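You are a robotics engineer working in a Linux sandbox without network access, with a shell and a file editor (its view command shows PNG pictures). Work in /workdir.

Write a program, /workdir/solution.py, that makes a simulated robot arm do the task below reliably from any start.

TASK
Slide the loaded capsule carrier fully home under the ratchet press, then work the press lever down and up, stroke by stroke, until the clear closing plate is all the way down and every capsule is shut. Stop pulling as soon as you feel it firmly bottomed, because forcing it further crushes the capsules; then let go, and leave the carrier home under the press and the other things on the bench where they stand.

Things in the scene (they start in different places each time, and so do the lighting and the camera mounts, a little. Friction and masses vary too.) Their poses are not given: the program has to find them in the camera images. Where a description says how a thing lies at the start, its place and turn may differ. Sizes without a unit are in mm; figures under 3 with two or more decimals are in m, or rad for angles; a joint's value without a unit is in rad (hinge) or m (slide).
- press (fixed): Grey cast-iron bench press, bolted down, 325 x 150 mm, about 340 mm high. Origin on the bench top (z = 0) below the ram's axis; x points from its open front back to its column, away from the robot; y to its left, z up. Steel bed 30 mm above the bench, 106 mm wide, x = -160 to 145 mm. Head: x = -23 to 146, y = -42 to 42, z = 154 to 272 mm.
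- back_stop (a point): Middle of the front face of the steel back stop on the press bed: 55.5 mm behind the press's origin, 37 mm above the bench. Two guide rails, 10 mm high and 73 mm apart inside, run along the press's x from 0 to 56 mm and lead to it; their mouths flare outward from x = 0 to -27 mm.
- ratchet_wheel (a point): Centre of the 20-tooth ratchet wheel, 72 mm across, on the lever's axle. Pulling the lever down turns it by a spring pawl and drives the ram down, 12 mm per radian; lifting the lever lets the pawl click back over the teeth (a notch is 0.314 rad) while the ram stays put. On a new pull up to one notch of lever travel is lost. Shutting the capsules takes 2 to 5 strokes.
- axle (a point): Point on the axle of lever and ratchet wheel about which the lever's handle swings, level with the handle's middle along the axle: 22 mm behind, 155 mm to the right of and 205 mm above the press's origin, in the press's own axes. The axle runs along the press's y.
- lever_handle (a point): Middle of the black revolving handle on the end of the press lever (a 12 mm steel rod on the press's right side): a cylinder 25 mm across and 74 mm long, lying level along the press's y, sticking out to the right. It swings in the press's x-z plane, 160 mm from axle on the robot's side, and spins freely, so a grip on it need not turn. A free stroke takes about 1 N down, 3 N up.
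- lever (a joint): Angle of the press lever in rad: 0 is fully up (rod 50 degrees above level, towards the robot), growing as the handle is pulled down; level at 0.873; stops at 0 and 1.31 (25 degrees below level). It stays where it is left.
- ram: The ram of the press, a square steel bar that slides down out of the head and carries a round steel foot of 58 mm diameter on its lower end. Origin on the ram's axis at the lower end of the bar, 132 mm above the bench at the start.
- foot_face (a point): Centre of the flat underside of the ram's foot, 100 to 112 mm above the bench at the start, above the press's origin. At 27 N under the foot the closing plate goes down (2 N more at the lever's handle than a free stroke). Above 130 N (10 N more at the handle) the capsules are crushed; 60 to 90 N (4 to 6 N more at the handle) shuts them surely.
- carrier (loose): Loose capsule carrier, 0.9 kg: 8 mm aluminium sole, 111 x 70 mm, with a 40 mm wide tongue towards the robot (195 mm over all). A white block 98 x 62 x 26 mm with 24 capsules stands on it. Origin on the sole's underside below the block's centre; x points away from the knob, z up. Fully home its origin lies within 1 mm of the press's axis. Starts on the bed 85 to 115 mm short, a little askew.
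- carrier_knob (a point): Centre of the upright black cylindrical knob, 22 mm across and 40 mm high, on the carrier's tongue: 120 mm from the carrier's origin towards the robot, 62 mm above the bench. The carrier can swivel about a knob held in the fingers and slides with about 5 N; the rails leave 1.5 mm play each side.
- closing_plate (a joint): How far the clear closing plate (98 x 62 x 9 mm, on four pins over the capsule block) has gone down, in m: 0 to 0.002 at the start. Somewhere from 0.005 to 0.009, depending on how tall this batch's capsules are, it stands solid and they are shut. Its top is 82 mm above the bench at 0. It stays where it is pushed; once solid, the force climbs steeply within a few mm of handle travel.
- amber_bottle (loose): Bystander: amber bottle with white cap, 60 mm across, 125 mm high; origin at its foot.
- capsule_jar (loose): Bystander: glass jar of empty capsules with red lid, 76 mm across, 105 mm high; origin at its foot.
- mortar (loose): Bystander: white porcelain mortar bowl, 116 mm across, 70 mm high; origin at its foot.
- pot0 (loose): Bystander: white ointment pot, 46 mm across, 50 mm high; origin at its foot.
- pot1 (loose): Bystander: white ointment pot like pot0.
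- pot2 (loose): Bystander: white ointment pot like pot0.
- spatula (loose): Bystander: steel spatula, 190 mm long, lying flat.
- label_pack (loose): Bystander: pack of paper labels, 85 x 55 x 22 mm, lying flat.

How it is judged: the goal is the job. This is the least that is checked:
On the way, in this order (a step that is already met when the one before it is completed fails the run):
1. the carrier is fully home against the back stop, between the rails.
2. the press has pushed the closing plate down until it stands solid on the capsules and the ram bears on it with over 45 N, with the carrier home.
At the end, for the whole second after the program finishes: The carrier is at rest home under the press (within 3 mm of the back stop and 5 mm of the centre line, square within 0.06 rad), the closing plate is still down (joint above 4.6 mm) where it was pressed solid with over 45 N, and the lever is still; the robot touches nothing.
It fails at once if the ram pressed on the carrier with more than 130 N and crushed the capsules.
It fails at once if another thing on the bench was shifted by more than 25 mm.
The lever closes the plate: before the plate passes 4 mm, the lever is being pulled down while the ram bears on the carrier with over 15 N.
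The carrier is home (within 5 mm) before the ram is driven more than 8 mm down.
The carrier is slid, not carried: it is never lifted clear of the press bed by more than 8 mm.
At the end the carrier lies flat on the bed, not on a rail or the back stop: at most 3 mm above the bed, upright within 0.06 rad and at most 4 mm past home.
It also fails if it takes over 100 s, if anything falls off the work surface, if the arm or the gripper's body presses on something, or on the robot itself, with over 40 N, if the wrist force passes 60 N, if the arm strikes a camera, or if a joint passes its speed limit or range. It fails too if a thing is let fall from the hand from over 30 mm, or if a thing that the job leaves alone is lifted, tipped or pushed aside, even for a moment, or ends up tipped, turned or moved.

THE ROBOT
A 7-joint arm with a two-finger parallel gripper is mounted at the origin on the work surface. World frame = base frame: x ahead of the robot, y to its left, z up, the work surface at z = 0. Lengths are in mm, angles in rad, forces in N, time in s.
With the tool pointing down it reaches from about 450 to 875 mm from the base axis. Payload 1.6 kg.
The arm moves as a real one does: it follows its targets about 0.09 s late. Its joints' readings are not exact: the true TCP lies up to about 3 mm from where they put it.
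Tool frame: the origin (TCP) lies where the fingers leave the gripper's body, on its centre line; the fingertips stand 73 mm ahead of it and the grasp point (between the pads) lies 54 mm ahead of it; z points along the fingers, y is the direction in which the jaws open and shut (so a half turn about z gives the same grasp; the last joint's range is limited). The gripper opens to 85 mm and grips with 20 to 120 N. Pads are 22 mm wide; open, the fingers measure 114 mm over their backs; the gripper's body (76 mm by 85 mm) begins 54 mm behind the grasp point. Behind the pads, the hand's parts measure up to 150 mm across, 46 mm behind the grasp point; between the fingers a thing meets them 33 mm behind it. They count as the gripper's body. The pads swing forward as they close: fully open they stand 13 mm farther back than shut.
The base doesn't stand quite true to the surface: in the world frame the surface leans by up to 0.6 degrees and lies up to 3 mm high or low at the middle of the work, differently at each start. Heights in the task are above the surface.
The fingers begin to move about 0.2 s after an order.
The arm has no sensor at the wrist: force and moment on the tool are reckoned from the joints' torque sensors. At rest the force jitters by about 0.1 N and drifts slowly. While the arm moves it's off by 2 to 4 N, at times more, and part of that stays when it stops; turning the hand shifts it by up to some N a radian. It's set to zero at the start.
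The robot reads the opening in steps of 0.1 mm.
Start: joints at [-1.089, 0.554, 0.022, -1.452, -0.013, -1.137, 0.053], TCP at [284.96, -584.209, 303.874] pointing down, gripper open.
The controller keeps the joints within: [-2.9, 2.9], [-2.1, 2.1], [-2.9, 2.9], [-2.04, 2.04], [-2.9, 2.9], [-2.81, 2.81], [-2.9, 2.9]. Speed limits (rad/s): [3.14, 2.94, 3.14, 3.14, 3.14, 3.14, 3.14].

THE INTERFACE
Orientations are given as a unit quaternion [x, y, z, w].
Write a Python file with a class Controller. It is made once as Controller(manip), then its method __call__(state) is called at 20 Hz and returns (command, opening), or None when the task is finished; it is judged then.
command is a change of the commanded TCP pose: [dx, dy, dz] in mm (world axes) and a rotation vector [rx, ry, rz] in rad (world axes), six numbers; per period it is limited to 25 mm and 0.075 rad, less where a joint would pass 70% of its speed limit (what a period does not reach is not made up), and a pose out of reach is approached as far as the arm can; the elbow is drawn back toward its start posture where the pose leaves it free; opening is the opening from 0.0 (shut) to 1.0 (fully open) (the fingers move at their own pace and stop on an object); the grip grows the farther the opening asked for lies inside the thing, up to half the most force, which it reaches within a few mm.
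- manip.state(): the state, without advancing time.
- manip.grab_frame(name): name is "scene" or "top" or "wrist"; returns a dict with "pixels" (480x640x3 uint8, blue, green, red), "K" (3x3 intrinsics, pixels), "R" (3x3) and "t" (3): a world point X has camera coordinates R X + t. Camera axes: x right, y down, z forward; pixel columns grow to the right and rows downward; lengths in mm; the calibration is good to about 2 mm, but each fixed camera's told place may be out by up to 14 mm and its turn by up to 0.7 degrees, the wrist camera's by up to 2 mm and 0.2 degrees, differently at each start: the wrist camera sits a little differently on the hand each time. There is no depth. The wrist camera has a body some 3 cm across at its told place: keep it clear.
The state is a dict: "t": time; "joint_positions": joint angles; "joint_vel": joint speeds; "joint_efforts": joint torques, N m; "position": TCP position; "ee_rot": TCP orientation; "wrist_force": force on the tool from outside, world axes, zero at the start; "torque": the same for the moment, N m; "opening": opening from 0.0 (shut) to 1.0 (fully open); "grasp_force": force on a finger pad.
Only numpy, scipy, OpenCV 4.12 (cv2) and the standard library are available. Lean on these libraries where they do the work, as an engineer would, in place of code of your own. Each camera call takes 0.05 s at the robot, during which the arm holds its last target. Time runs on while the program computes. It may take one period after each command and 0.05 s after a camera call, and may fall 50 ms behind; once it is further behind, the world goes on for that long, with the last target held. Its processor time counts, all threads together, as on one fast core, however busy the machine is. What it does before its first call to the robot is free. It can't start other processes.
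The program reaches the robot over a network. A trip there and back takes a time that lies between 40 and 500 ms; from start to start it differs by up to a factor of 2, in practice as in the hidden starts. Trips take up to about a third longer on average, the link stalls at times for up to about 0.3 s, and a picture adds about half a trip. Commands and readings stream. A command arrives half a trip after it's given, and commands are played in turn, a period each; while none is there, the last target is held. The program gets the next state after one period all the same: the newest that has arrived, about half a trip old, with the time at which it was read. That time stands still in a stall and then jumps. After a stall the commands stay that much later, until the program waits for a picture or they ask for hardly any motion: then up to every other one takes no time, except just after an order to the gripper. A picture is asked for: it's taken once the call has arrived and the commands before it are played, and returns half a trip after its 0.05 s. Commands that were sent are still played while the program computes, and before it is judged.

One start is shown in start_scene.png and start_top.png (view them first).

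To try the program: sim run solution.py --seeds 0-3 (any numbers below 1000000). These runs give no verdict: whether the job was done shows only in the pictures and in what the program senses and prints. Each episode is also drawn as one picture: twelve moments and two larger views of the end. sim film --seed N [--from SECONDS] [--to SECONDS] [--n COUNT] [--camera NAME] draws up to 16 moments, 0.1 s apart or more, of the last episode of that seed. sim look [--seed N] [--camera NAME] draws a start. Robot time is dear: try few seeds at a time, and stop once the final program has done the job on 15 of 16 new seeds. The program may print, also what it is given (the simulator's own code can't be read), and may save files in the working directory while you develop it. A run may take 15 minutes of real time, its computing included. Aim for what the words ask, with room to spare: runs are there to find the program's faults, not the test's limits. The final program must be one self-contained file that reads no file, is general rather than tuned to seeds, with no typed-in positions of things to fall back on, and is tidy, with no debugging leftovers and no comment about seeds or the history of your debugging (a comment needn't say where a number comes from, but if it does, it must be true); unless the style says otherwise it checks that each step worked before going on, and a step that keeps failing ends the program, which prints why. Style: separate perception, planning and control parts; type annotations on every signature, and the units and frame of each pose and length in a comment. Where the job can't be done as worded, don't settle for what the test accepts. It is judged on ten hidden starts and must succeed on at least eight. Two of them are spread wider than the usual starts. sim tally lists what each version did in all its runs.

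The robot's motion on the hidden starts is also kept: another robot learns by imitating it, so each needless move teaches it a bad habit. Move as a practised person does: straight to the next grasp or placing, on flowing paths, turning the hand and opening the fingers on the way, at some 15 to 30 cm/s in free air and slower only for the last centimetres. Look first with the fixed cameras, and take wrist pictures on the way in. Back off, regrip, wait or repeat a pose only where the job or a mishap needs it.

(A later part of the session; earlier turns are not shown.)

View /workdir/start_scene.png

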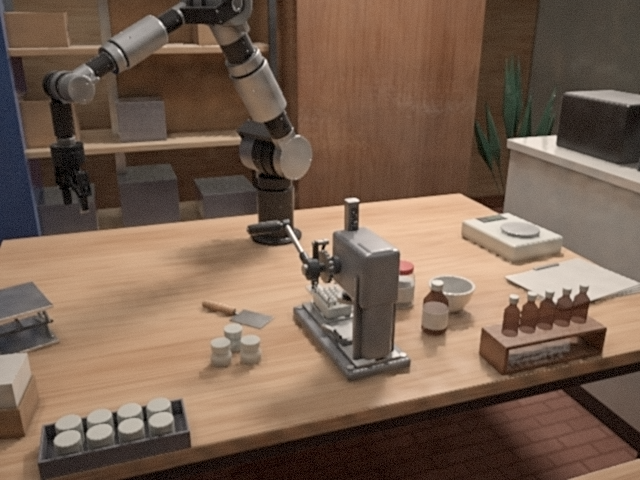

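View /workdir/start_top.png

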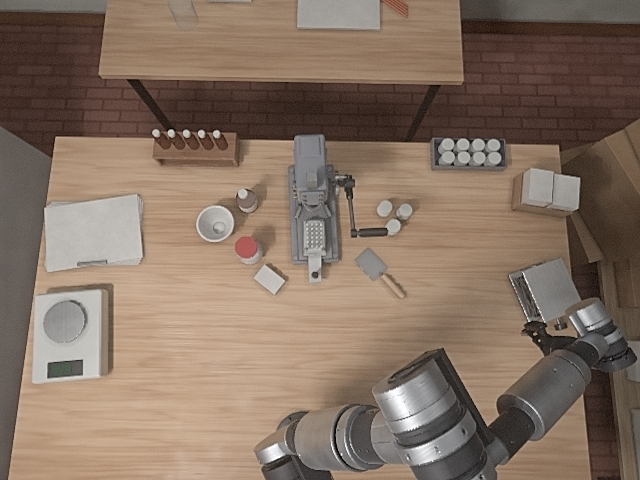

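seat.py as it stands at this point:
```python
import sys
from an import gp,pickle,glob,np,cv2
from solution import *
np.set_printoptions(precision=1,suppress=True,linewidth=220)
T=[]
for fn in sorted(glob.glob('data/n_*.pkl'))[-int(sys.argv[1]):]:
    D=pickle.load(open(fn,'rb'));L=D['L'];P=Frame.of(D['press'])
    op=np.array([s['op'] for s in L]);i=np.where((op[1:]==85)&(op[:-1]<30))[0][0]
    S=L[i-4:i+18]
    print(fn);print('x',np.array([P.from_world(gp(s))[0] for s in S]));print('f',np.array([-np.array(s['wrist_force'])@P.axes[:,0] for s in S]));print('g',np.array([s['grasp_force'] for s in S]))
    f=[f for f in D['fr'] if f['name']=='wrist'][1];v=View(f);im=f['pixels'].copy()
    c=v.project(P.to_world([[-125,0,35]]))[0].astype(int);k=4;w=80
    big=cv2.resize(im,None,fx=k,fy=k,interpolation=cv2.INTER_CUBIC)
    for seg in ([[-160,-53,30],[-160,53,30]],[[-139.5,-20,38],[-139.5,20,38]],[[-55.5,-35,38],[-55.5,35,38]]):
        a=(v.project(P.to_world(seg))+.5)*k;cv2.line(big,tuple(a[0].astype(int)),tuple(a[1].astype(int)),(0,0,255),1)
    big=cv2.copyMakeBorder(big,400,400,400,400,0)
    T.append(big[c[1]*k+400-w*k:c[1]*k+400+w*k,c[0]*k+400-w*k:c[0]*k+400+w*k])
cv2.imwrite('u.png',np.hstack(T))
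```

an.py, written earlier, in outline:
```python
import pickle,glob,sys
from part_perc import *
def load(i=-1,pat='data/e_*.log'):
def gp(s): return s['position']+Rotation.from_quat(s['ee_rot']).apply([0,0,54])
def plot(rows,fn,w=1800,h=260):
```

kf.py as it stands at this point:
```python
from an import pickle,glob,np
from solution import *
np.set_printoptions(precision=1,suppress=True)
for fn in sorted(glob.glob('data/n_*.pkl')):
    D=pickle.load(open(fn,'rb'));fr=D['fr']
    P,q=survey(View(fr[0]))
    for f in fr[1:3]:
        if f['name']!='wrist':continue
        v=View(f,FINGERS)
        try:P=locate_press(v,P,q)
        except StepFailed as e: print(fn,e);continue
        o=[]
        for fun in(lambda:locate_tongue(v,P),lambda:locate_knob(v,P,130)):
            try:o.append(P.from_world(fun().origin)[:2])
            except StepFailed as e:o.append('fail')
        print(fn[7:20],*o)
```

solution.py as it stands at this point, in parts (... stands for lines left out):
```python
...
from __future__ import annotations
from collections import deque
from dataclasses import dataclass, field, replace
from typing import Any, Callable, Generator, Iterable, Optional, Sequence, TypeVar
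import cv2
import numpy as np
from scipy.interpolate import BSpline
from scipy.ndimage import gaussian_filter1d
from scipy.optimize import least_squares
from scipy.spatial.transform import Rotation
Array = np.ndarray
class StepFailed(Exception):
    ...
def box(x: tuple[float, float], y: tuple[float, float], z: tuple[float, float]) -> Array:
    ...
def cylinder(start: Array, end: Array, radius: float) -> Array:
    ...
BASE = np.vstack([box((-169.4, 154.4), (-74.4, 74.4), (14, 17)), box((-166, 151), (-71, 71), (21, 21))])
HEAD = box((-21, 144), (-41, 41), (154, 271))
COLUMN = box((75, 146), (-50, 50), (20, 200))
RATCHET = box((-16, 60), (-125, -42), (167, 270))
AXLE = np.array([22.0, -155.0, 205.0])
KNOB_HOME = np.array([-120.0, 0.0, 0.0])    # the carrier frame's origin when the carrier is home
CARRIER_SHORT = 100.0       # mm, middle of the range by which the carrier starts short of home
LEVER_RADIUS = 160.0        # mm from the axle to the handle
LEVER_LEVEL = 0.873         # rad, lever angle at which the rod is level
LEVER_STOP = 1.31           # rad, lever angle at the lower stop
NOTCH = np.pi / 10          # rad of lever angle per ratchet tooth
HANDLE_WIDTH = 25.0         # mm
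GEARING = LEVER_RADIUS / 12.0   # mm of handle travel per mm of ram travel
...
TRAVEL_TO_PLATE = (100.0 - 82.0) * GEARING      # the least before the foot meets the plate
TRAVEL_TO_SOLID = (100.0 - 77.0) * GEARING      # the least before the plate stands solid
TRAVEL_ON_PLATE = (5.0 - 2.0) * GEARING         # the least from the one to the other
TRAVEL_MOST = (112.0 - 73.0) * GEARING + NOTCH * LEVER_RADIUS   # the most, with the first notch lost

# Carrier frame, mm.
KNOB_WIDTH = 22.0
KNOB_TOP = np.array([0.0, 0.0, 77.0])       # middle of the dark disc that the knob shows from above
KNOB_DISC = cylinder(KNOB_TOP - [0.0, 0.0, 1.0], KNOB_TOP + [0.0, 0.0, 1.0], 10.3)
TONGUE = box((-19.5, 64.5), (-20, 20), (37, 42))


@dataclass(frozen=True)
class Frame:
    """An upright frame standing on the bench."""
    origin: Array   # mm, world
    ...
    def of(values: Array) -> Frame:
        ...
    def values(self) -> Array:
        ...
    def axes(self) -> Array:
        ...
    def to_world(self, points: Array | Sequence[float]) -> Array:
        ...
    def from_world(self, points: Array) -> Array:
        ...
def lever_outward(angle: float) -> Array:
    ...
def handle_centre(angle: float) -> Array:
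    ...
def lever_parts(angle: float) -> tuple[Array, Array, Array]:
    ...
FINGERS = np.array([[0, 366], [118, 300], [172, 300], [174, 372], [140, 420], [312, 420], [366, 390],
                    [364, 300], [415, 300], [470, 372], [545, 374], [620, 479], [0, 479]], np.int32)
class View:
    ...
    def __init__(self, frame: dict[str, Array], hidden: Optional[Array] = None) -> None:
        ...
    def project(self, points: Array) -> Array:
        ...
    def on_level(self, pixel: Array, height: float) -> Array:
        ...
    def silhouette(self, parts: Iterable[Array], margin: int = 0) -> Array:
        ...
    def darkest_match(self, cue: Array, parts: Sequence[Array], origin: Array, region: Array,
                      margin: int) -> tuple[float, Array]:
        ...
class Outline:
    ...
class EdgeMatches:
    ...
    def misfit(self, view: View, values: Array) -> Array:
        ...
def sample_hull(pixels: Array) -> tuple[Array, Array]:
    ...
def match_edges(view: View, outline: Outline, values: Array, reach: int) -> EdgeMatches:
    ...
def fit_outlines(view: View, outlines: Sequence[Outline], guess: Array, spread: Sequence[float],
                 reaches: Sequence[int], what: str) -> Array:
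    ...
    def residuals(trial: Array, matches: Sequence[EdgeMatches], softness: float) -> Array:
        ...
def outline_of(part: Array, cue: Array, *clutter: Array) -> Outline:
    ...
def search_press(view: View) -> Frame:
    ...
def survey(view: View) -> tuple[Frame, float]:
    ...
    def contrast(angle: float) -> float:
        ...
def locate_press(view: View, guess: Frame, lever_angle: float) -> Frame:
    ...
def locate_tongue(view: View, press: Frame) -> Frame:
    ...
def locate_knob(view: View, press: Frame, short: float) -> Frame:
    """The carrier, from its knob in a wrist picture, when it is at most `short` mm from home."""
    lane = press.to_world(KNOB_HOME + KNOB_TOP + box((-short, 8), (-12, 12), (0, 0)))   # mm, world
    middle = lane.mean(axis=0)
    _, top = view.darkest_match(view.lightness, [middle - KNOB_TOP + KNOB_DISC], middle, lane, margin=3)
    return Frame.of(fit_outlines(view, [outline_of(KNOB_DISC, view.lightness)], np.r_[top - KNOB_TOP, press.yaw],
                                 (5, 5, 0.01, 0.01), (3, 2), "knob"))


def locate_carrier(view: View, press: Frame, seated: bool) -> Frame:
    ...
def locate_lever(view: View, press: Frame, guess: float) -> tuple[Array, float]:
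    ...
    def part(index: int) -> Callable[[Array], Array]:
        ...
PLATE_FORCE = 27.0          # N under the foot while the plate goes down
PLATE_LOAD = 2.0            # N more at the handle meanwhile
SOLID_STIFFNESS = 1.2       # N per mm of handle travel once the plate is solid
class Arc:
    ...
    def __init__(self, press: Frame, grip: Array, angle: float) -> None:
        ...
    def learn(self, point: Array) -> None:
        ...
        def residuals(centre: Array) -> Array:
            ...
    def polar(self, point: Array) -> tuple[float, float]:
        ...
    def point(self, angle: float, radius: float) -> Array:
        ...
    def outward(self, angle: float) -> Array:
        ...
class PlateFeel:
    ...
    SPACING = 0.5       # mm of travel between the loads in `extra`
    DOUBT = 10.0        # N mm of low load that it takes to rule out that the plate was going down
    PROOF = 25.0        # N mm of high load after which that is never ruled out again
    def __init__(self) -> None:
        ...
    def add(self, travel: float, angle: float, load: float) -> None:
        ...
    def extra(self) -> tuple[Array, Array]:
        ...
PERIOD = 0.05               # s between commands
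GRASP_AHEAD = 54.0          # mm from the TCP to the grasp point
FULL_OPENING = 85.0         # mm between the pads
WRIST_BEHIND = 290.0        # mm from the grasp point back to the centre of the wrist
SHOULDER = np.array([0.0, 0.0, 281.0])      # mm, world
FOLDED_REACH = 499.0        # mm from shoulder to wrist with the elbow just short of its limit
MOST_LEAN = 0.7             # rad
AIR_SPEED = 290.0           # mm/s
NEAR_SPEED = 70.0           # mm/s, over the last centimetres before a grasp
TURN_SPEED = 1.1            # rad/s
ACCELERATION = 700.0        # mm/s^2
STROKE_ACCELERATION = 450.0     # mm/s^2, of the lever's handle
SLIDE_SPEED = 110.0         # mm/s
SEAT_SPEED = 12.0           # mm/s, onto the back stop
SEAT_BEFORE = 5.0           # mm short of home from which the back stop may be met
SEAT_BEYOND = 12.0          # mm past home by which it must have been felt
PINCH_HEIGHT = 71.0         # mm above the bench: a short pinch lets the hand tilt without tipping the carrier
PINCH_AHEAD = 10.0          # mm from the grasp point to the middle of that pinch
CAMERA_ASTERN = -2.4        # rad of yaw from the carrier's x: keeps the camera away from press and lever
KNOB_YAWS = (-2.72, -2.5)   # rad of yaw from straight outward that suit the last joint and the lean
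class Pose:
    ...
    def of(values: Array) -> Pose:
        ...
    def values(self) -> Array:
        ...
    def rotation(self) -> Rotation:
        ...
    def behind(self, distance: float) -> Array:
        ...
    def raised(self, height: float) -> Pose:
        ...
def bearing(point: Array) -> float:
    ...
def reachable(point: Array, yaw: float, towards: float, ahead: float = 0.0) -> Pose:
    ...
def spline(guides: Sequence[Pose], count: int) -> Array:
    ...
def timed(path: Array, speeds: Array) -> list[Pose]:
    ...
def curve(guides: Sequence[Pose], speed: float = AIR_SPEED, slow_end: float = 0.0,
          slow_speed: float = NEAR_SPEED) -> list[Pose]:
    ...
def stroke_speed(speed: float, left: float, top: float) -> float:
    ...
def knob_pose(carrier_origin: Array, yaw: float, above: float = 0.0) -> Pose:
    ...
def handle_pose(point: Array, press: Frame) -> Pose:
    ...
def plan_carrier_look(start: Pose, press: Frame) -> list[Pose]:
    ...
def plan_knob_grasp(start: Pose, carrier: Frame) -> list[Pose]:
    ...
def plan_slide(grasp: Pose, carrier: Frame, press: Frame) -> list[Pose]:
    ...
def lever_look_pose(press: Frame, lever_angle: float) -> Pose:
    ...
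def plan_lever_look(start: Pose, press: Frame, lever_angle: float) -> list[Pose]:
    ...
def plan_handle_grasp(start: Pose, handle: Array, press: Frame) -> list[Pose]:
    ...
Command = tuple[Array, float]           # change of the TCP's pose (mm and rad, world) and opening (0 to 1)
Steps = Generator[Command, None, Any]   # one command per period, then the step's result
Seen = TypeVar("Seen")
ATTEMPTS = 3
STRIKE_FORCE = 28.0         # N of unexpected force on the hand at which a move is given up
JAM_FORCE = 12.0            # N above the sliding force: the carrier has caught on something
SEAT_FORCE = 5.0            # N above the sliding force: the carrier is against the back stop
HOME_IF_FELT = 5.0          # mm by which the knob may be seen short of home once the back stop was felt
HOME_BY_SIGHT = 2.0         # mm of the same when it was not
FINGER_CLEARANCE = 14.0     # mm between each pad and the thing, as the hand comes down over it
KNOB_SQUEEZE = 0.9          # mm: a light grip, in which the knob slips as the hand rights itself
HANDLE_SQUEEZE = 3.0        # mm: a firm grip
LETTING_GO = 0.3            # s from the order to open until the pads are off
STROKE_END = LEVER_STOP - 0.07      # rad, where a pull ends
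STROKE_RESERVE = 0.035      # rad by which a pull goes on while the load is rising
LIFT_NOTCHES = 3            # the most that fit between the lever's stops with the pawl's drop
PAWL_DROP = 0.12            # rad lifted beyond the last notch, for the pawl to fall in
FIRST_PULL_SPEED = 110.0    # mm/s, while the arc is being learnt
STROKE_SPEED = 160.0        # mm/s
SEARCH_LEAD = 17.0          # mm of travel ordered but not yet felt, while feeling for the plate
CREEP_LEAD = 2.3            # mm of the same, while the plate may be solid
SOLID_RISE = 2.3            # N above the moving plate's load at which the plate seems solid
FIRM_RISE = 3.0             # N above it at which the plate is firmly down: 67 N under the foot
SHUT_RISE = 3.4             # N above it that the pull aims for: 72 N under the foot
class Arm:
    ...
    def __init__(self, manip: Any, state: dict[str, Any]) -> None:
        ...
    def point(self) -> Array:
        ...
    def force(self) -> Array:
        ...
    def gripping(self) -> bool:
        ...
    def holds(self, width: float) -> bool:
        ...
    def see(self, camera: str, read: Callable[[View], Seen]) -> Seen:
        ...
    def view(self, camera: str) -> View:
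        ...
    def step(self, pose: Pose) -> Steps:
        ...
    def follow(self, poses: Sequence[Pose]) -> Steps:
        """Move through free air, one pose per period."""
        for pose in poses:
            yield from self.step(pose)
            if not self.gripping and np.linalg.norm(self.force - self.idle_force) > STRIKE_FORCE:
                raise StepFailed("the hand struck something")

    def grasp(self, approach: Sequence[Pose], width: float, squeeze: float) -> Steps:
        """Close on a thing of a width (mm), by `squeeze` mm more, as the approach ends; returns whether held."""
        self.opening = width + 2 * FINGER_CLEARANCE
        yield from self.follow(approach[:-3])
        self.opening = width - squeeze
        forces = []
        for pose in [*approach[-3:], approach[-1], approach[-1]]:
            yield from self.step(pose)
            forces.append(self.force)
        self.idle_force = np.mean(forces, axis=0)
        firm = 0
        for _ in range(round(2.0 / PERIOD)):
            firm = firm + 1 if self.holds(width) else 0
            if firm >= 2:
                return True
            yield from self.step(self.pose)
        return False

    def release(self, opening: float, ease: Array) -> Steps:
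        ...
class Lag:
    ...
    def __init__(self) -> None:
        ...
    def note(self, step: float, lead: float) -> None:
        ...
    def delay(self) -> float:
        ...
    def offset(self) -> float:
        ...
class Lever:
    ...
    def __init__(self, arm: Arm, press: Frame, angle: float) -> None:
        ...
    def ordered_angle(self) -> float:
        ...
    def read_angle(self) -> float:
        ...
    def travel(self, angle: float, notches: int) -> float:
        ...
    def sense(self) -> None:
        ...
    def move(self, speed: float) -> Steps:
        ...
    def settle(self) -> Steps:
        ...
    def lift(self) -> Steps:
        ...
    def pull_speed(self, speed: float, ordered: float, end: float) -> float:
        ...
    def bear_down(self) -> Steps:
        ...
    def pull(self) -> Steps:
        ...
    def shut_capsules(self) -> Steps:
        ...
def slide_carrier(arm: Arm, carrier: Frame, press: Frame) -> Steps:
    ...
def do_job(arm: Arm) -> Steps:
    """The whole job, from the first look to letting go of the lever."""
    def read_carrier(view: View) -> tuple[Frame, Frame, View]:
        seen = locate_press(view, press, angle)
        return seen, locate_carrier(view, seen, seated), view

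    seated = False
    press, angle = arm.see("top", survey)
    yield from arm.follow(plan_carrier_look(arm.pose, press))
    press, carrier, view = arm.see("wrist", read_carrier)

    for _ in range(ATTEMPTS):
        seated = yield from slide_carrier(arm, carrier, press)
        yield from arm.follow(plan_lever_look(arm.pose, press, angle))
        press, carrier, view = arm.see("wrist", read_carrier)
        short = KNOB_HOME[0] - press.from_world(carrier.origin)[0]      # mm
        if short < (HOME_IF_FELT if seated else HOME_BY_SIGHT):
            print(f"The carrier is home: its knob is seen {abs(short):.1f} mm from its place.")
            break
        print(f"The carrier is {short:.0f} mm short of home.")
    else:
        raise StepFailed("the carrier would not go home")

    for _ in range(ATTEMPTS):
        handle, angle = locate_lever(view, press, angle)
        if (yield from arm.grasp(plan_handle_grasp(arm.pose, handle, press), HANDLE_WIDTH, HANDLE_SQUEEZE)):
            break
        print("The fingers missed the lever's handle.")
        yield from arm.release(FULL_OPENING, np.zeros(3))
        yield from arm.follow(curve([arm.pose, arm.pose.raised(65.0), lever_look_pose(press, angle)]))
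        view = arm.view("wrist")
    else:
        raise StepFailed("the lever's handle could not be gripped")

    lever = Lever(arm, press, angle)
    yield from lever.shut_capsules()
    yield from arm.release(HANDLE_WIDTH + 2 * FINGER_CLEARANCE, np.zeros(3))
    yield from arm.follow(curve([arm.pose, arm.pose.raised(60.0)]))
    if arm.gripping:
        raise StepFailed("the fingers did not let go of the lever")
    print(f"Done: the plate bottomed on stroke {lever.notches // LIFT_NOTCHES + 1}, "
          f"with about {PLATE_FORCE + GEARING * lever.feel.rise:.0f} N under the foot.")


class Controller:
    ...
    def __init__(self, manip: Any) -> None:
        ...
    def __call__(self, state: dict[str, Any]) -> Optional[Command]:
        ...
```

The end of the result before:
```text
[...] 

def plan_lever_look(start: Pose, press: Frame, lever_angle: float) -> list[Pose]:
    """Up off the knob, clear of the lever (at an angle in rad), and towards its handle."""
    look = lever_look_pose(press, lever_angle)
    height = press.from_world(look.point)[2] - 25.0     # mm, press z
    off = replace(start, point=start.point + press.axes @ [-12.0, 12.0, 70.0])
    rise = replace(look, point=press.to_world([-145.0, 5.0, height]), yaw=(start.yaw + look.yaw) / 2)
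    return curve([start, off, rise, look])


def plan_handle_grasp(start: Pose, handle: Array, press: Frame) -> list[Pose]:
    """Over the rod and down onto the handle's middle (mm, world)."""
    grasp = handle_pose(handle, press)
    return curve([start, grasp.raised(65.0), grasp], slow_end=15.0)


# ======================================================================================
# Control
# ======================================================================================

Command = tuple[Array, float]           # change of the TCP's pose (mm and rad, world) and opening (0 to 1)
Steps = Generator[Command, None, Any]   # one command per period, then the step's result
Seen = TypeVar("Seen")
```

```bash
cd /workdir && python3 - <<'E'
s=open('solution.py').read()
def rep(a,b):
    global s
    assert s.count(a)==1,a
    s=s.replace(a,b)
rep('''    if arm.gripping:
        raise StepFailed("the fingers did not let go of the lever")
''','''    if not (yield from arm.wait_for(lambda: not arm.gripping)):
        raise StepFailed("the fingers did not let go of the lever")
''')
rep('''        firm = 0
        for _ in range(round(2.0 / PERIOD)):
            firm = firm + 1 if self.holds(width) else 0
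            if firm >= 2:
                return True
            yield from self.step(self.pose)
        return False
''','''        if not (yield from self.wait_for(lambda: self.holds(width))):
            return False
        yield from self.step(self.pose)     # the grip firms up
        return (yield from self.wait_for(lambda: self.holds(width)))
''')
rep('''    def grasp(self, approach''','''    def wait_for(self, condition: Callable[[], bool]) -> Steps:
        """Hold still until the readings meet a condition; returns whether they did within two seconds."""
        for _ in range(round(2.0 / PERIOD)):
            if condition():
                return True
            yield from self.step(self.pose)
        return False

    def grasp(self, approach''')
open('solution.py','w').write(s)
E
sim run solution.py --seeds 2000-2003
```

```text
seed 2000: ran (33.25 s, 0.17 s of it while the program computed)
  peaks (forces smoothed over 0.04 s; joint_speed as a share of its limit): {'wrist_N': 16.47, 'joint_speed': 0.42}
  printed:
    The carrier is home: its knob is seen 0.8 mm from its place.
    Done: the plate bottomed on stroke 4, with about 70 N under the foot.
seed 2001: ran (25.36 s, 0.18 s of it while the program computed)
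  peaks (forces smoothed over 0.04 s; joint_speed as a share of its limit): {'wrist_N': 13.95, 'joint_speed': 0.4}
  printed:
    The carrier is home: its knob is seen 2.0 mm from its place.
    Done: the plate bottomed on stroke 3, with about 68 N under the foot.
seed 2002: ran (21.52 s, 0.11 s of it while the program computed)
  peaks (forces smoothed over 0.04 s; joint_speed as a share of its limit): {'wrist_N': 37.79, 'joint_speed': 0.34}
  printed:
    The carrier is 6 mm short of home.
    The carrier is 6 mm short of home.
    The carrier is 6 mm short of home.
    Stopped: the carrier would not go home.
seed 2003: ran (32.34 s, 0.16 s of it while the program computed)
  peaks (forces smoothed over 0.04 s; joint_speed as a share of its limit): {'wrist_N': 18.79, 'joint_speed': 0.39}
  printed:
    The carrier is home: its knob is seen 2.0 mm from its place.
    Done: the plate bottomed on stroke 4, with about 69 N under the foot.
seed 2000 drawn, picture: /workdir/pics/film_28_2000.png
seed 2001 drawn, picture: /workdir/pics/film_28_2001.png
seed 2002 drawn, picture: /workdir/pics/film_28_2002.png
seed 2003 drawn, picture: /workdir/pics/film_28_2003.png
4 run
```

```bash
cd /workdir && cat solution.py part_dev.py > exp.py && sim run exp.py --seeds 2002 && python3 seat.py 1 && python3 - <<'E'
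from an import pickle,glob,np,cv2
from solution import *
D=pickle.load(open(sorted(glob.glob('data/n_*.pkl'))[-1],'rb'));fr=D['fr']
P,q=survey(View(fr[0]));T=[]
for f in fr[1:3]:
    v=View(f,FINGERS);P=locate_press(v,P,q);print(P.values)
    im=cv2.resize(f['pixels'],None,fx=2,fy=2,interpolation=cv2.INTER_CUBIC)
    for part in(BASE,box((-160,145),(-53,53),(30,30)),KNOB_DISC+KNOB_HOME,box((-139.5,-55),(-20,20),(42,42))):
        cv2.polylines(im,[cv2.convexHull(((v.project(P.to_world(part))+.5)*2).astype(np.int32))],True,(0,0,255),1)
    T.append(im)
cv2.imwrite('t.png',np.vstack(T))
E
```

View /workdir/t.png

```text
seed 2002: ran (21.52 s, 0.11 s of it while the program computed)
  peaks (forces smoothed over 0.04 s; joint_speed as a share of its limit): {'wrist_N': 37.79, 'joint_speed': 0.34}
  printed:
    press [613.77 105.54   2.56  -0.14] carrier [-214.78    1.16] -0.055 False
    press [612.89 104.4    3.28  -0.14] carrier [-126.19   -8.87] 0.000 True
    The carrier is 6 mm short of home.
    press [612.75 104.1    3.94  -0.14] carrier [-126.09   -6.65] 0.000 True
    The carrier is 6 mm short of home.
    press [612.81 103.91   4.37  -0.14] carrier [-126.29   -7.56] 0.000 True
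    The carrier is 6 mm short of home.
    Stopped: the carrier would not go home.
seed 2002 drawn, picture: /workdir/pics/film_29_2002.png
1 run
data/n_1799222724320_25995.pkl
x [-121.8 -121.0 -121.0 -120.9 -120.9 -120.8 -120.8 -120.8 -120.7 -120.7 -120.7 -120.7 -120.8 -119.2 -118.2 -118.1 -118.1 -118.8 -120.1 -121.8 -123.2 -124.3]
f [-0.1  0.9  1.1  4.6  6.4  8.2  9.0 10.9 12.6 13.4 12.2 10.1  8.4 -0.0  1.1  1.2  1.1 -0.9 -1.5 -2.2 -0.6 -1.3]
g [  9.8   9.8   9.9  10.0  10.3  10.5  10.7  10.9  11.1  11.2  11.2  11.2  11.0   0.0   0.0   0.0   0.0   0.0   0.0   0.0   0.0   0.0]
[613.8 105.5   2.6  -0.1]
[612.9 104.4   3.3  -0.1]
```

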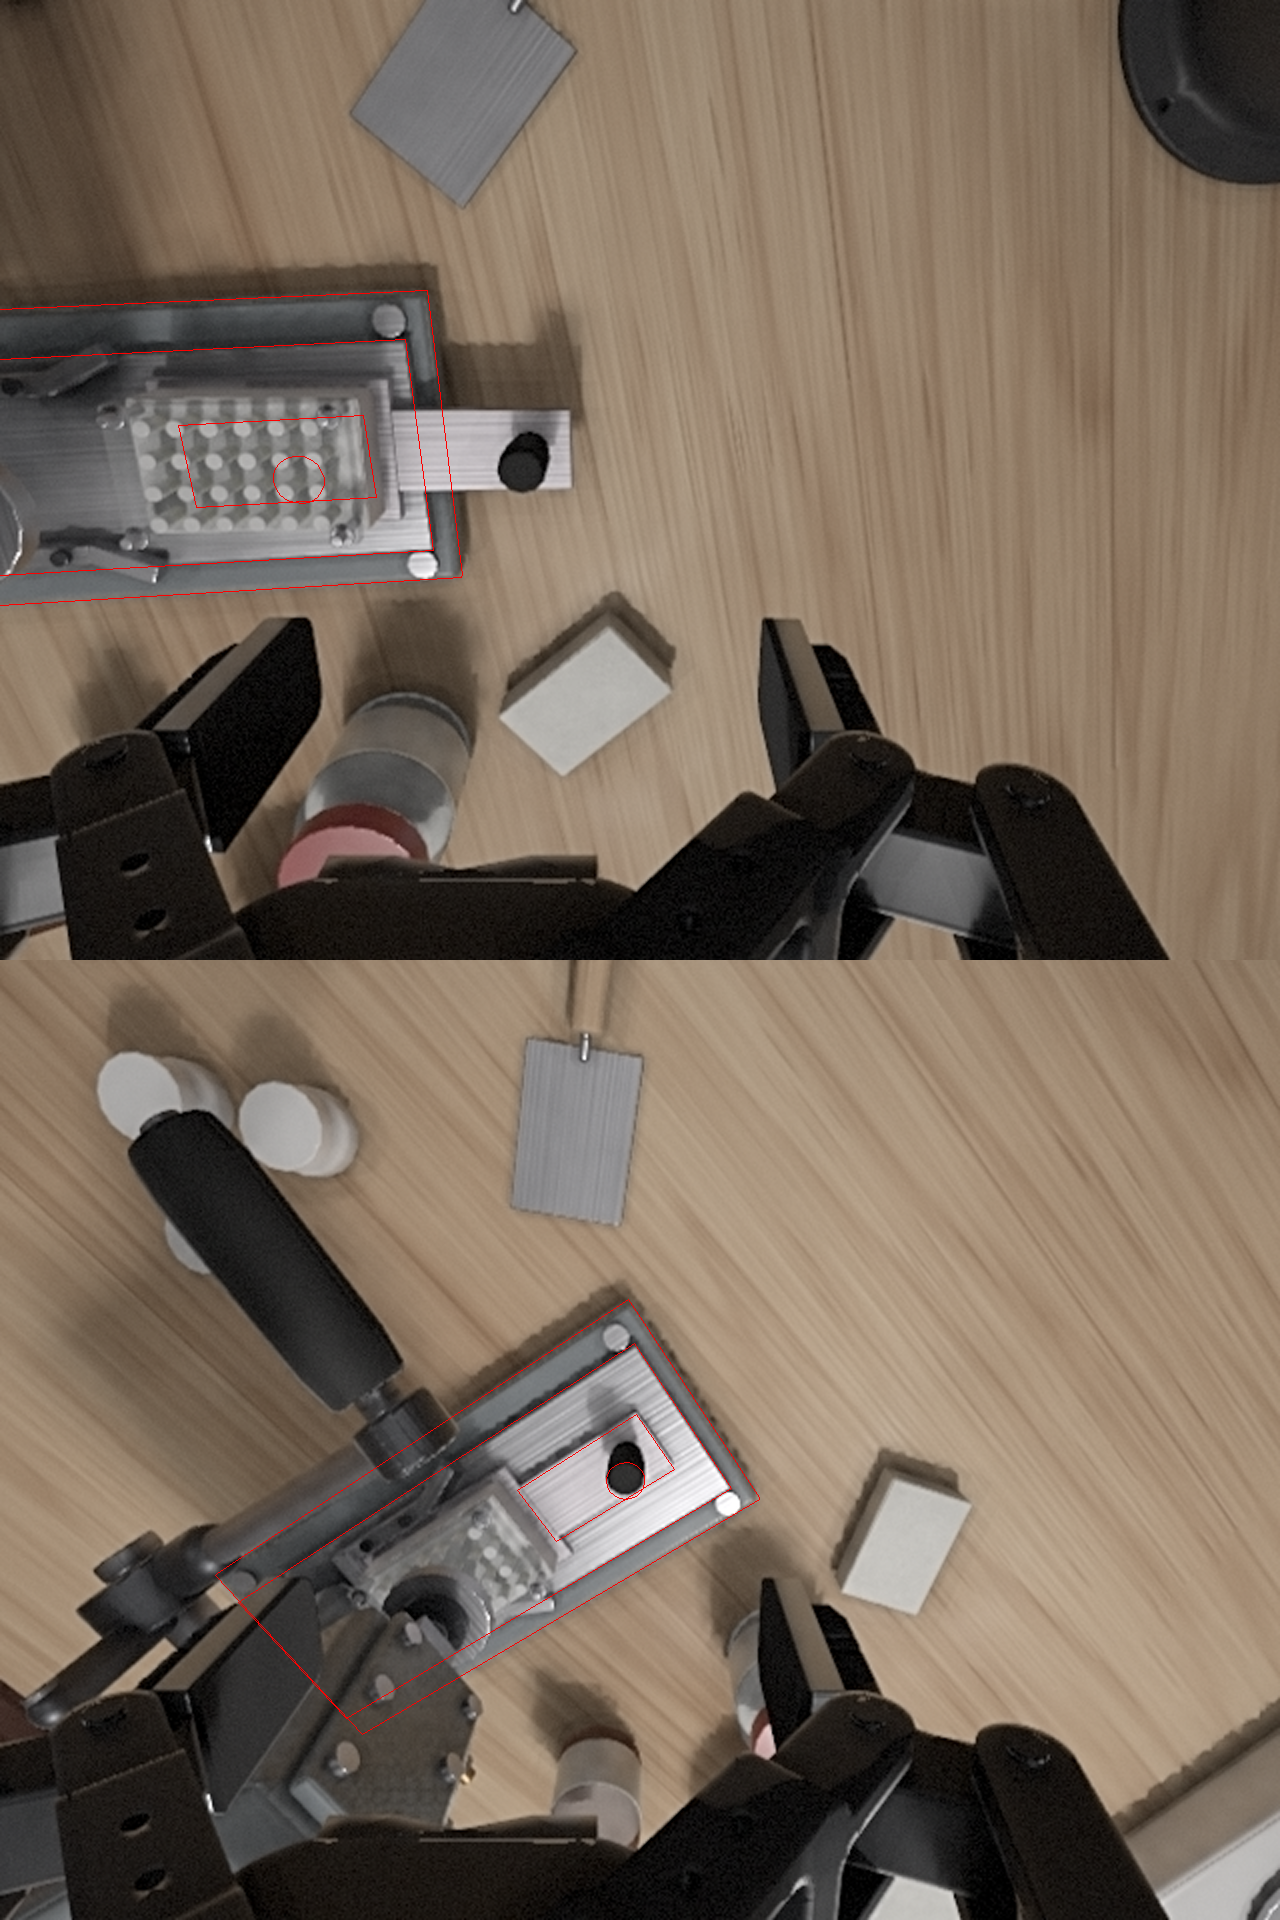

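```bash
cd /workdir && cat > kf.py <<'E'
from an import pickle,glob,np,cv2
import solution as S
from solution import *
np.set_printoptions(precision=1,suppress=True,linewidth=200)
def knob(view,press,short,K,mid):
    lane = press.to_world(KNOB_HOME + mid + box((-short, 8), (-12, 12), (0, 0)))
    middle = lane.mean(axis=0)
    _, top = view.darkest_match(view.lightness, [middle - mid + K], middle, lane, margin=3)
    return Frame.of(fit_outlines(view, [outline_of(K, view.lightness)], np.r_[top - mid, press.yaw],(5, 5, 0.01, 0.01), (3, 2), "knob"))
z=lambda h:np.array([0,0,h*1.])
Ms=[cylinder(z(42),z(82),11),cylinder(z(42),z(80),10.5),cylinder(z(40),z(78),10.5)]
T=[];R=[]
for fn in sorted(glob.glob('data/n_*.pkl')):
    D=pickle.load(open(fn,'rb'));fr=D['fr']
    P,q=survey(View(fr[0]))
    for i,f in enumerate(fr[1:]):
        if f['name']!='wrist':continue
        v=View(f,FINGERS);P=locate_press(v,P,q)
        ref=P.from_world(locate_tongue(v,P).origin)[:2] if i==0 else KNOB_HOME[:2]
        o=[]
        for K in Ms:
            try:c=knob(v,P,130,K,z(62));o.append(P.from_world(c.origin)[:2]-ref)
            except StepFailed as e:o.append(np.full(2,np.nan))
        print(fn[7:20],i,*o)
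        if i:
            p=v.project(c.to_world([z(62)]))[0].astype(int);k=5;im=cv2.resize(f['pixels'][p[1]-30:p[1]+30,p[0]-30:p[0]+30],None,fx=k,fy=k,interpolation=cv2.INTER_CUBIC)
            cv2.polylines(im,[cv2.convexHull(((v.project(c.to_world(K))-p+30+.5)*k).astype(np.int32))],True,(0,0,255),1);T.append(im)
T+=[T[0]*0]*(-len(T)%6);cv2.imwrite('t.png',np.vstack([np.hstack(T[i:i+6]) for i in range(0,len(T),6)]))
E
python3 kf.py
```

View /workdir/t.png

```text
1799220930385 0 [-4.2 -2.6] [-2.8 -1.4] [-2.1 -0.8]
1799220930385 1 [-4.2 -6.6] [-3.6 -5.1] [-3.2 -4.5]
1799220930396 0 [-2.0 -1.9] [-0.6 -0.9] [-0.1 -0.1]
1799220930396 1 [-2.1 -3.6] [-1.2 -1.8] [-0.5 -0.9]
1799220931013 0 [-2.8 -2.9] [-1.8 -1.4] [-1.3 -0.9]
1799220931013 1 [-2.1 -2.6] [-1.5 -0.9] [-1.5 -0.9]
1799221649382 0 [-2.9 -4.4] [-1.8 -2.7] [-1.4 -1.9]
1799221649382 1 [-3.2 -1.9] [-2.5 -0.7] [-2.1 -0.3]
1799221650448 0 [-3.3 -2.4] [-2.0 -0.9] [-1.4 -0.4]
1799221650448 1 [-0.6 -2.7] [-0.7 -1.6] [-0.3 -1.2]
1799221650539 0 [-2.6 -1.9] [-1.3 -0.7] [-0.9 -0.1]
1799221650539 1 [-3.3 -3.6] [-2.6 -2.0] [-2.2 -1.4]
1799221650739 0 [-2.6 -2.4] [-1.4 -1.0] [-1.0 -0.4]
1799222228615 0 [-2.4 -2.6] [-1.3 -1.1] [-0.8 -0.3]
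1799222228615 1 [-2.7 -3.5] [-1.3 -1.9] [-1.1 -1.5]
1799222230465 0 [-0.9 -3.1] [-0.2 -1.2] [ 0.3 -0.3]
1799222230465 1 [-1.7 -4.0] [-0.9 -2.8] [-0.3 -2.1]
1799222231082 0 [-3.3 -1.8] [-1.9 -0.6] [-1.3 -0.0]
1799222231082 1 [-4.0 -3.0] [-3.0 -1.8] [-2.5 -1.1]
1799222424266 0 [-1.9 -2.5] [-0.8 -1.0] [-0.5 -0.3]
1799222424266 1 [-57.6  -5.1] [-57.0  -4.1] [-56.8  -3.4]
1799222424266 2 [-3.5 -4.6] [-2.7 -3.3] [-2.1 -2.6]
1799222424266 3 [-3.6 -4.5] [-2.9 -3.5] [-2.4 -2.7]
1799222724320 0 [-1.5 -2.9] [-0.6 -1.4] [-0.2 -0.8]
1799222724320 1 [-2.6 -5.0] [-1.8 -3.5] [-1.5 -2.6]
1799222724320 2 [-2.8 -2.8] [-1.9 -1.1] [-1.3 -0.5]
1799222724320 3 [-2.8 -3.6] [-2.0 -2.1] [-1.5 -1.3]
```

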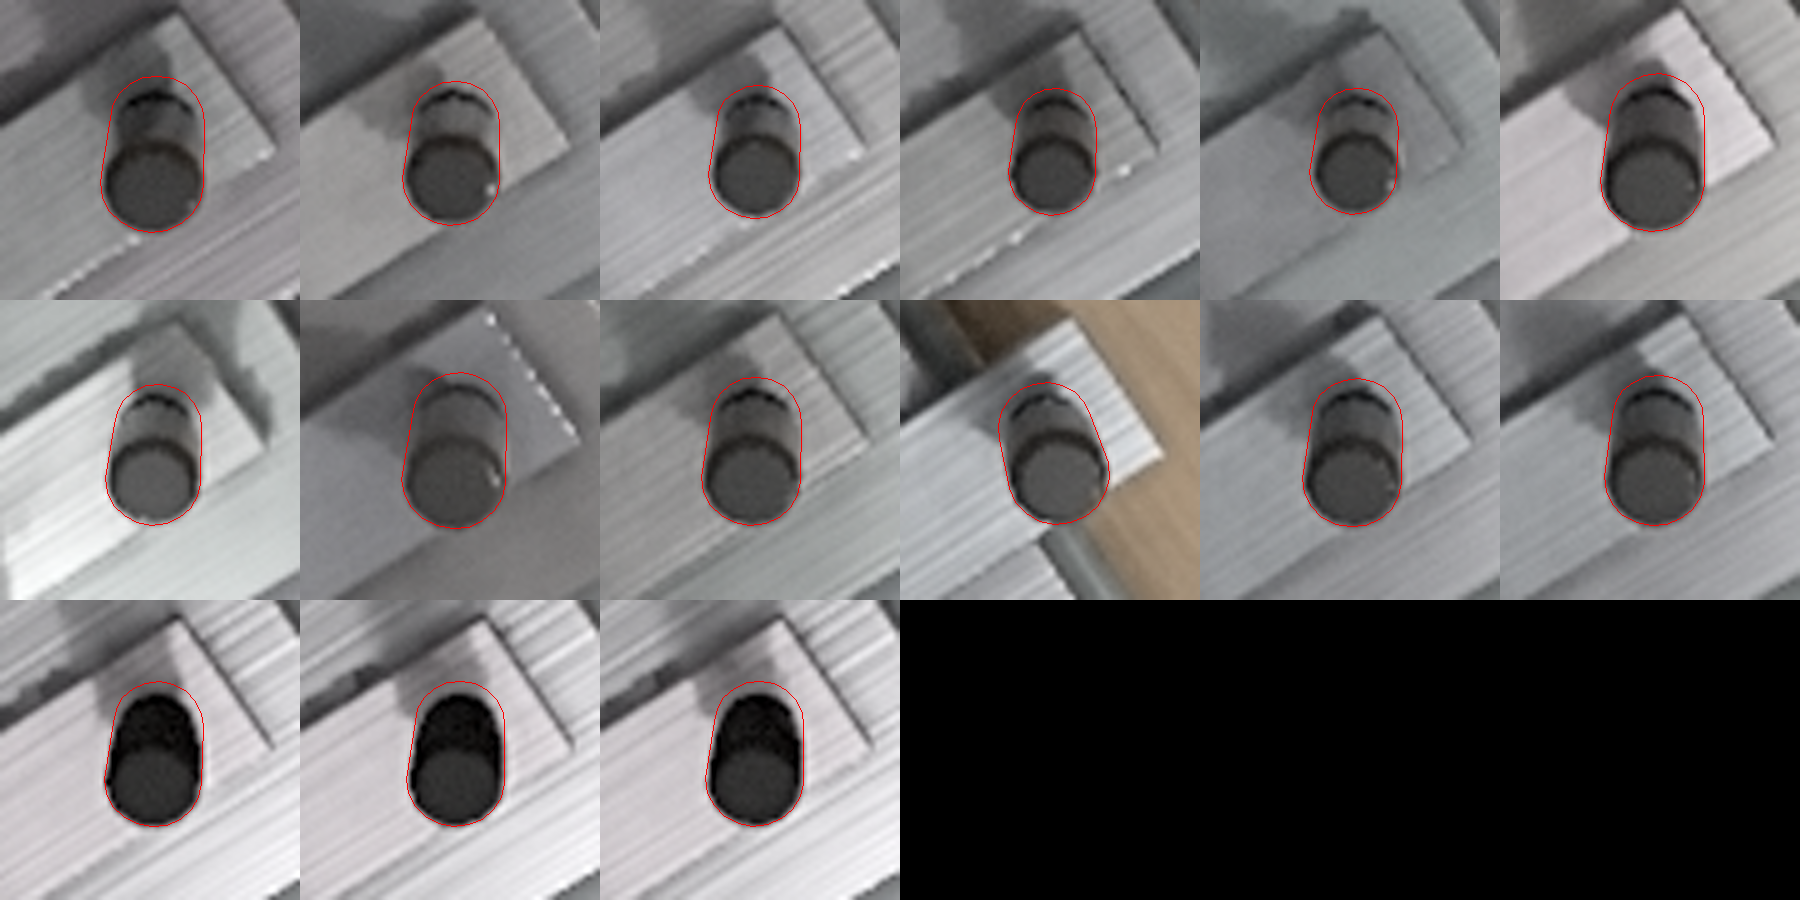

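```bash
cd /workdir && sed -i 's/^Ms=.*/def kn(a,ra,b,rb): return np.vstack([cylinder(z(a),z(a+1),ra),cylinder(z(b),z(b+1),rb)])\nMs=[kn(44,8.5,77,10.3),kn(42,8.5,75,10.3),kn(42,8.5,74,10.5)]/' kf.py && python3 kf.py
```

View /workdir/t.png

```text
1799220930385 0 [-2.4 -1.4] [-1.9 -0.8] [-1.8 -0.8]
1799220930385 1 [-3.4 -4.6] [-2.8 -4.0] [-2.8 -3.9]
1799220930396 0 [-0.5 -0.9] [-0.1 -0.3] [-0.1 -0.1]
1799220930396 1 [-1.1 -1.9] [-0.5 -1.4] [-0.6 -1.3]
1799220931013 0 [-1.7 -1.1] [-1.2 -0.7] [-1.1 -0.6]
1799220931013 1 [-2.2 -1.6] [-1.8 -1.1] [-1.8 -1.1]
1799221649382 0 [-1.5 -2.5] [-1.2 -1.8] [-1.1 -1.6]
1799221649382 1 [-2.8 -1.1] [-2.5 -0.7] [-2.4 -0.7]
1799221650448 0 [-1.8 -0.7] [-1.1 -0.2] [-1.0 -0.1]
1799221650448 1 [-1.3 -1.7] [-0.9 -1.1] [-0.8 -1.1]
1799221650539 0 [-1.2 -0.7] [-0.8 -0.1] [-0.8 -0.0]
1799221650539 1 [-2.4 -1.6] [-1.9 -1.0] [-1.8 -0.8]
1799221650739 0 [-1.4 -0.9] [-1.1 -0.3] [-1.1 -0.1]
1799222228615 0 [-1.3 -0.9] [-1.0 -0.2] [-1.0 -0.1]
1799222228615 1 [-1.5 -2.3] [-1.1 -1.8] [-1.1 -1.8]
1799222230465 0 [-0.2 -0.9] [ 0.3 -0.2] [ 0.3  0.1]
1799222230465 1 [-0.6 -2.2] [-0.1 -1.5] [-0.0 -1.4]
1799222231082 0 [-1.6 -0.6] [-1.2  0.0] [-1.1  0.1]
1799222231082 1 [-2.7 -1.6] [-2.3 -0.9] [-2.1 -0.8]
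1799222424266 0 [-0.8 -0.8] [-0.4 -0.2] [-0.4 -0.1]
1799222424266 1 [-56.9  -3.8] [-56.7  -3.1] [-56.6  -3.0]
1799222424266 2 [-2.5 -3.0] [-2.0 -2.4] [-1.9 -2.2]
1799222424266 3 [-2.6 -3.1] [-2.1 -2.4] [-2.0 -2.3]
1799222724320 0 [-0.3 -1.1] [-0.0 -0.6] [ 0.0 -0.5]
1799222724320 1 [-1.4 -2.8] [-1.0 -2.2] [-0.9 -2.1]
1799222724320 2 [-1.4 -0.6] [-1.0  0.0] [-0.9  0.1]
1799222724320 3 [-1.5 -1.3] [-1.1 -0.8] [-1.0 -0.7]
```

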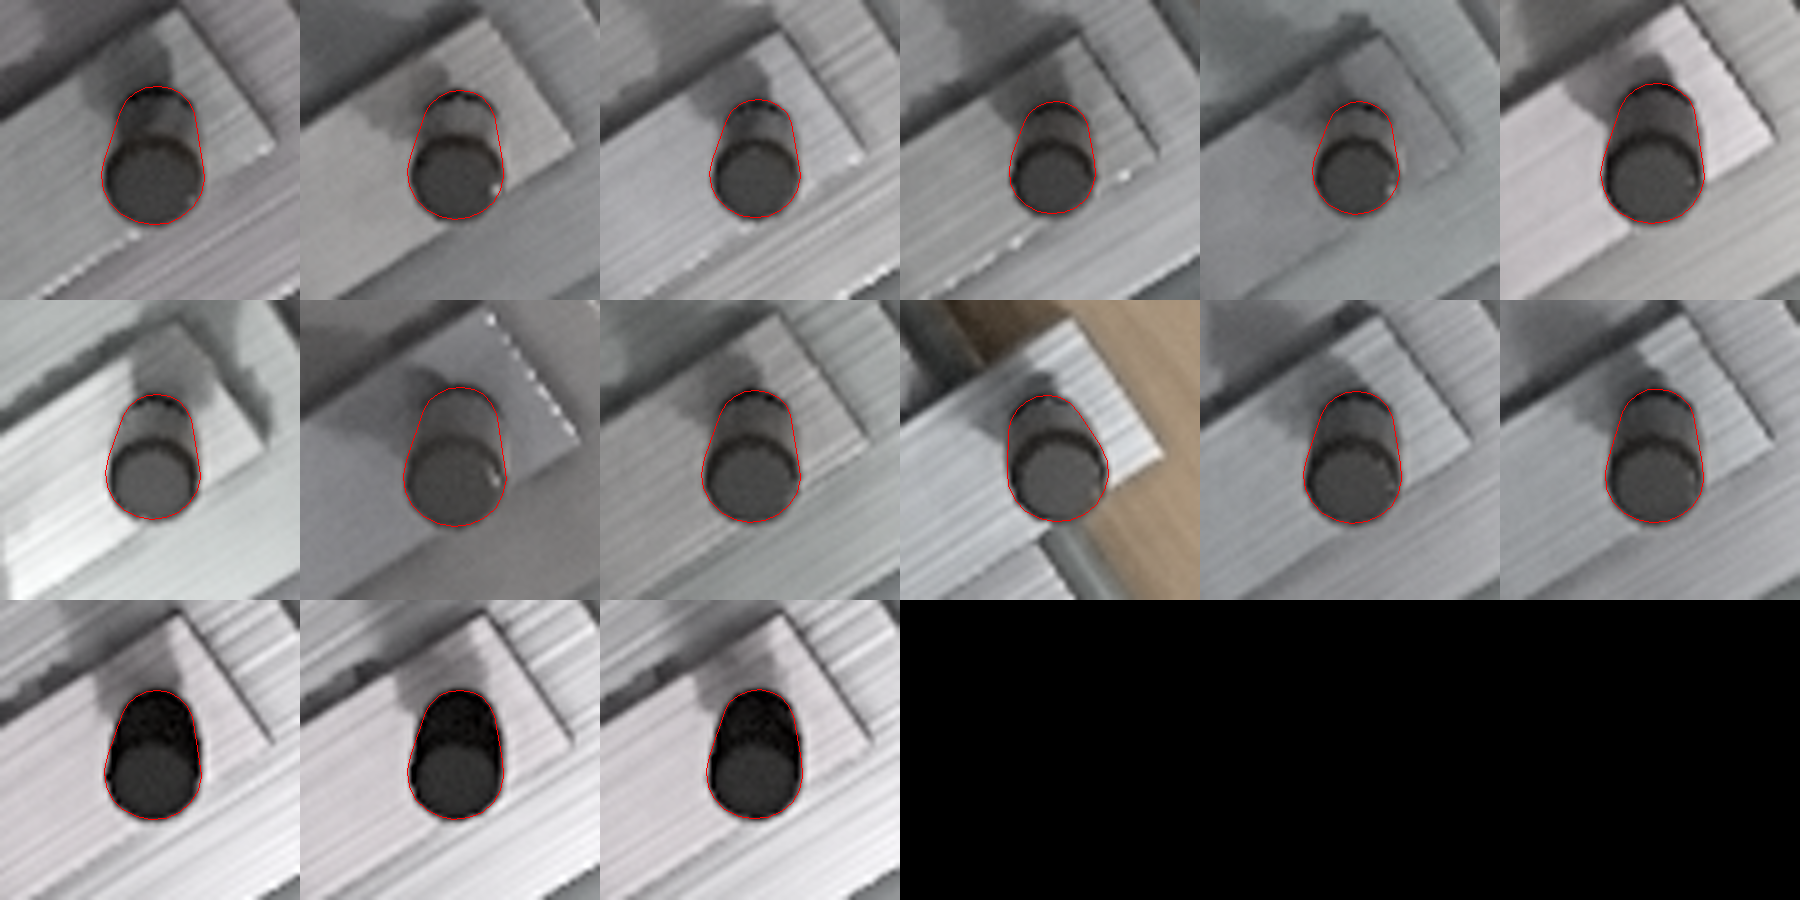

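```bash
cd /workdir && python3 - <<'E'
s=open('solution.py').read()
def rep(a,b):
    global s
    assert s.count(a)==1,a
    s=s.replace(a,b)
rep('''KNOB_TOP = np.array([0.0, 0.0, 77.0])       # middle of the dark disc that the knob shows from above
KNOB_DISC = cylinder(KNOB_TOP - [0.0, 0.0, 1.0], KNOB_TOP + [0.0, 0.0, 1.0], 10.3)
''','''UP = np.array([0.0, 0.0, 1.0])
KNOB_MIDDLE = 62.0 * UP
KNOB = np.vstack([cylinder(42 * UP, 43 * UP, 8.5), cylinder(74 * UP, 75 * UP, 10.5)])   # as it shows from above
''')
rep('''    lane = press.to_world(KNOB_HOME + KNOB_TOP + box((-short, 8), (-12, 12), (0, 0)))   # mm, world
    middle = lane.mean(axis=0)
    _, top = view.darkest_match(view.lightness, [middle - KNOB_TOP + KNOB_DISC], middle, lane, margin=3)
    return Frame.of(fit_outlines(view, [outline_of(KNOB_DISC, view.lightness)], np.r_[top - KNOB_TOP, press.yaw],
''','''    lane = press.to_world(KNOB_HOME + KNOB_MIDDLE + box((-short, 8), (-12, 12), (0, 0)))    # mm, world
    middle = lane.mean(axis=0)
    _, found = view.darkest_match(view.lightness, [middle - KNOB_MIDDLE + KNOB], middle, lane, margin=3)
    return Frame.of(fit_outlines(view, [outline_of(KNOB, view.lightness)], np.r_[found - KNOB_MIDDLE, press.yaw],
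''')
open('solution.py','w').write(s)
E
cat > kf2.py <<'E'
from an import pickle,glob,np,cv2
import solution as S
from solution import *
np.set_printoptions(precision=2,suppress=True,linewidth=200)
r=np.random.default_rng(0)
def mod(f,g,c):
    im=(255*(f['pixels']/255.)**g*c+r.normal(0,2,f['pixels'].shape)).clip(0,255).astype(np.uint8);return dict(f,pixels=im)
for fn in sorted(glob.glob('data/n_*.pkl')):
    fr=pickle.load(open(fn,'rb'))['fr']
    if len(fr)<3: continue
    o=[]
    for g,c in((1,1),(1,.5),(1,1.5),(1.3,np.array([1.12,1,.9])),(.8,np.array([.88,1,1.1]))):
        try:
            P,q=survey(View(mod(fr[0],g,c)));v=View(mod(fr[1],g,c),FINGERS);P=locate_press(v,P,q);C=locate_carrier(v,P,False)
            v=View(mod(fr[-1],g,c),FINGERS);P=locate_press(v,P,q);K=locate_carrier(v,P,True);h,a=locate_lever(v,P,q)
            o.append(np.r_[C.origin[:2],P.from_world(K.origin)[0]+120,h])
        except StepFailed as e: print(fn,g,c,e)
    o=np.array(o);print(fn[7:20],'knob',o[:,2],'max dev',np.abs(o-o[0]).max(0))
E
python3 kf2.py; awk 'length>120' solution.py
```

```text
1799220930385 knob [-2.88 -2.58 -2.93 -3.13 -2.94] max dev [ 0.11  0.27  0.30  1.19  1.47  2.76]
1799220930396 knob [-0.92 -1.05 -0.75 -0.38 -0.80] max dev [ 0.08  0.13  0.53  0.23  0.37  0.60]
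1799220931013 knob [-1.57 -2.12 -2.01 -1.73 -1.68] max dev [ 0.13  0.19  0.55  0.84  0.69  1.45]
1799221649382 knob [-2.00 -2.09 -2.23 -2.30 -2.27] max dev [ 0.10  0.10  0.29  0.10  0.29  0.19]
1799221650448 knob [-1.16 -0.50 -1.20 -1.20 -0.92] max dev [ 0.18  0.31  0.66  0.38  0.84  0.49]
data/n_1799221650539_15900.pkl 0.8 [ 0.88  1.00  1.10] the press could not be made out in the picture
1799221650539 knob [-1.88 -2.02 -1.65 -1.73] max dev [ 0.05  0.19  0.23  1.23  1.97  3.24]
data/n_1799222228615_19149.pkl 1 1.5 the lever could not be made out in the picture
1799222228615 knob [-0.86 -1.37 -0.92 -0.92] max dev [ 0.43  0.27  0.51  0.33  0.93  0.80]
1799222230465 knob [-0.02 -0.05 -0.25 -0.11  0.25] max dev [ 0.08  0.62  0.27  0.36  0.44  1.30]
1799222231082 knob [-2.05 -1.96 -2.13 -1.97 -2.23] max dev [ 0.08  0.10  0.18  0.16  0.20  0.30]
1799222424266 knob [-2.03 -1.82 -1.88 -2.03 -1.59] max dev [ 0.09  0.10  0.43  0.43  0.52  1.07]
1799222724320 knob [-0.76 -0.64 -0.90 -0.78 -0.71] max dev [ 0.15  0.10  0.14  0.59  0.83  1.49]
```

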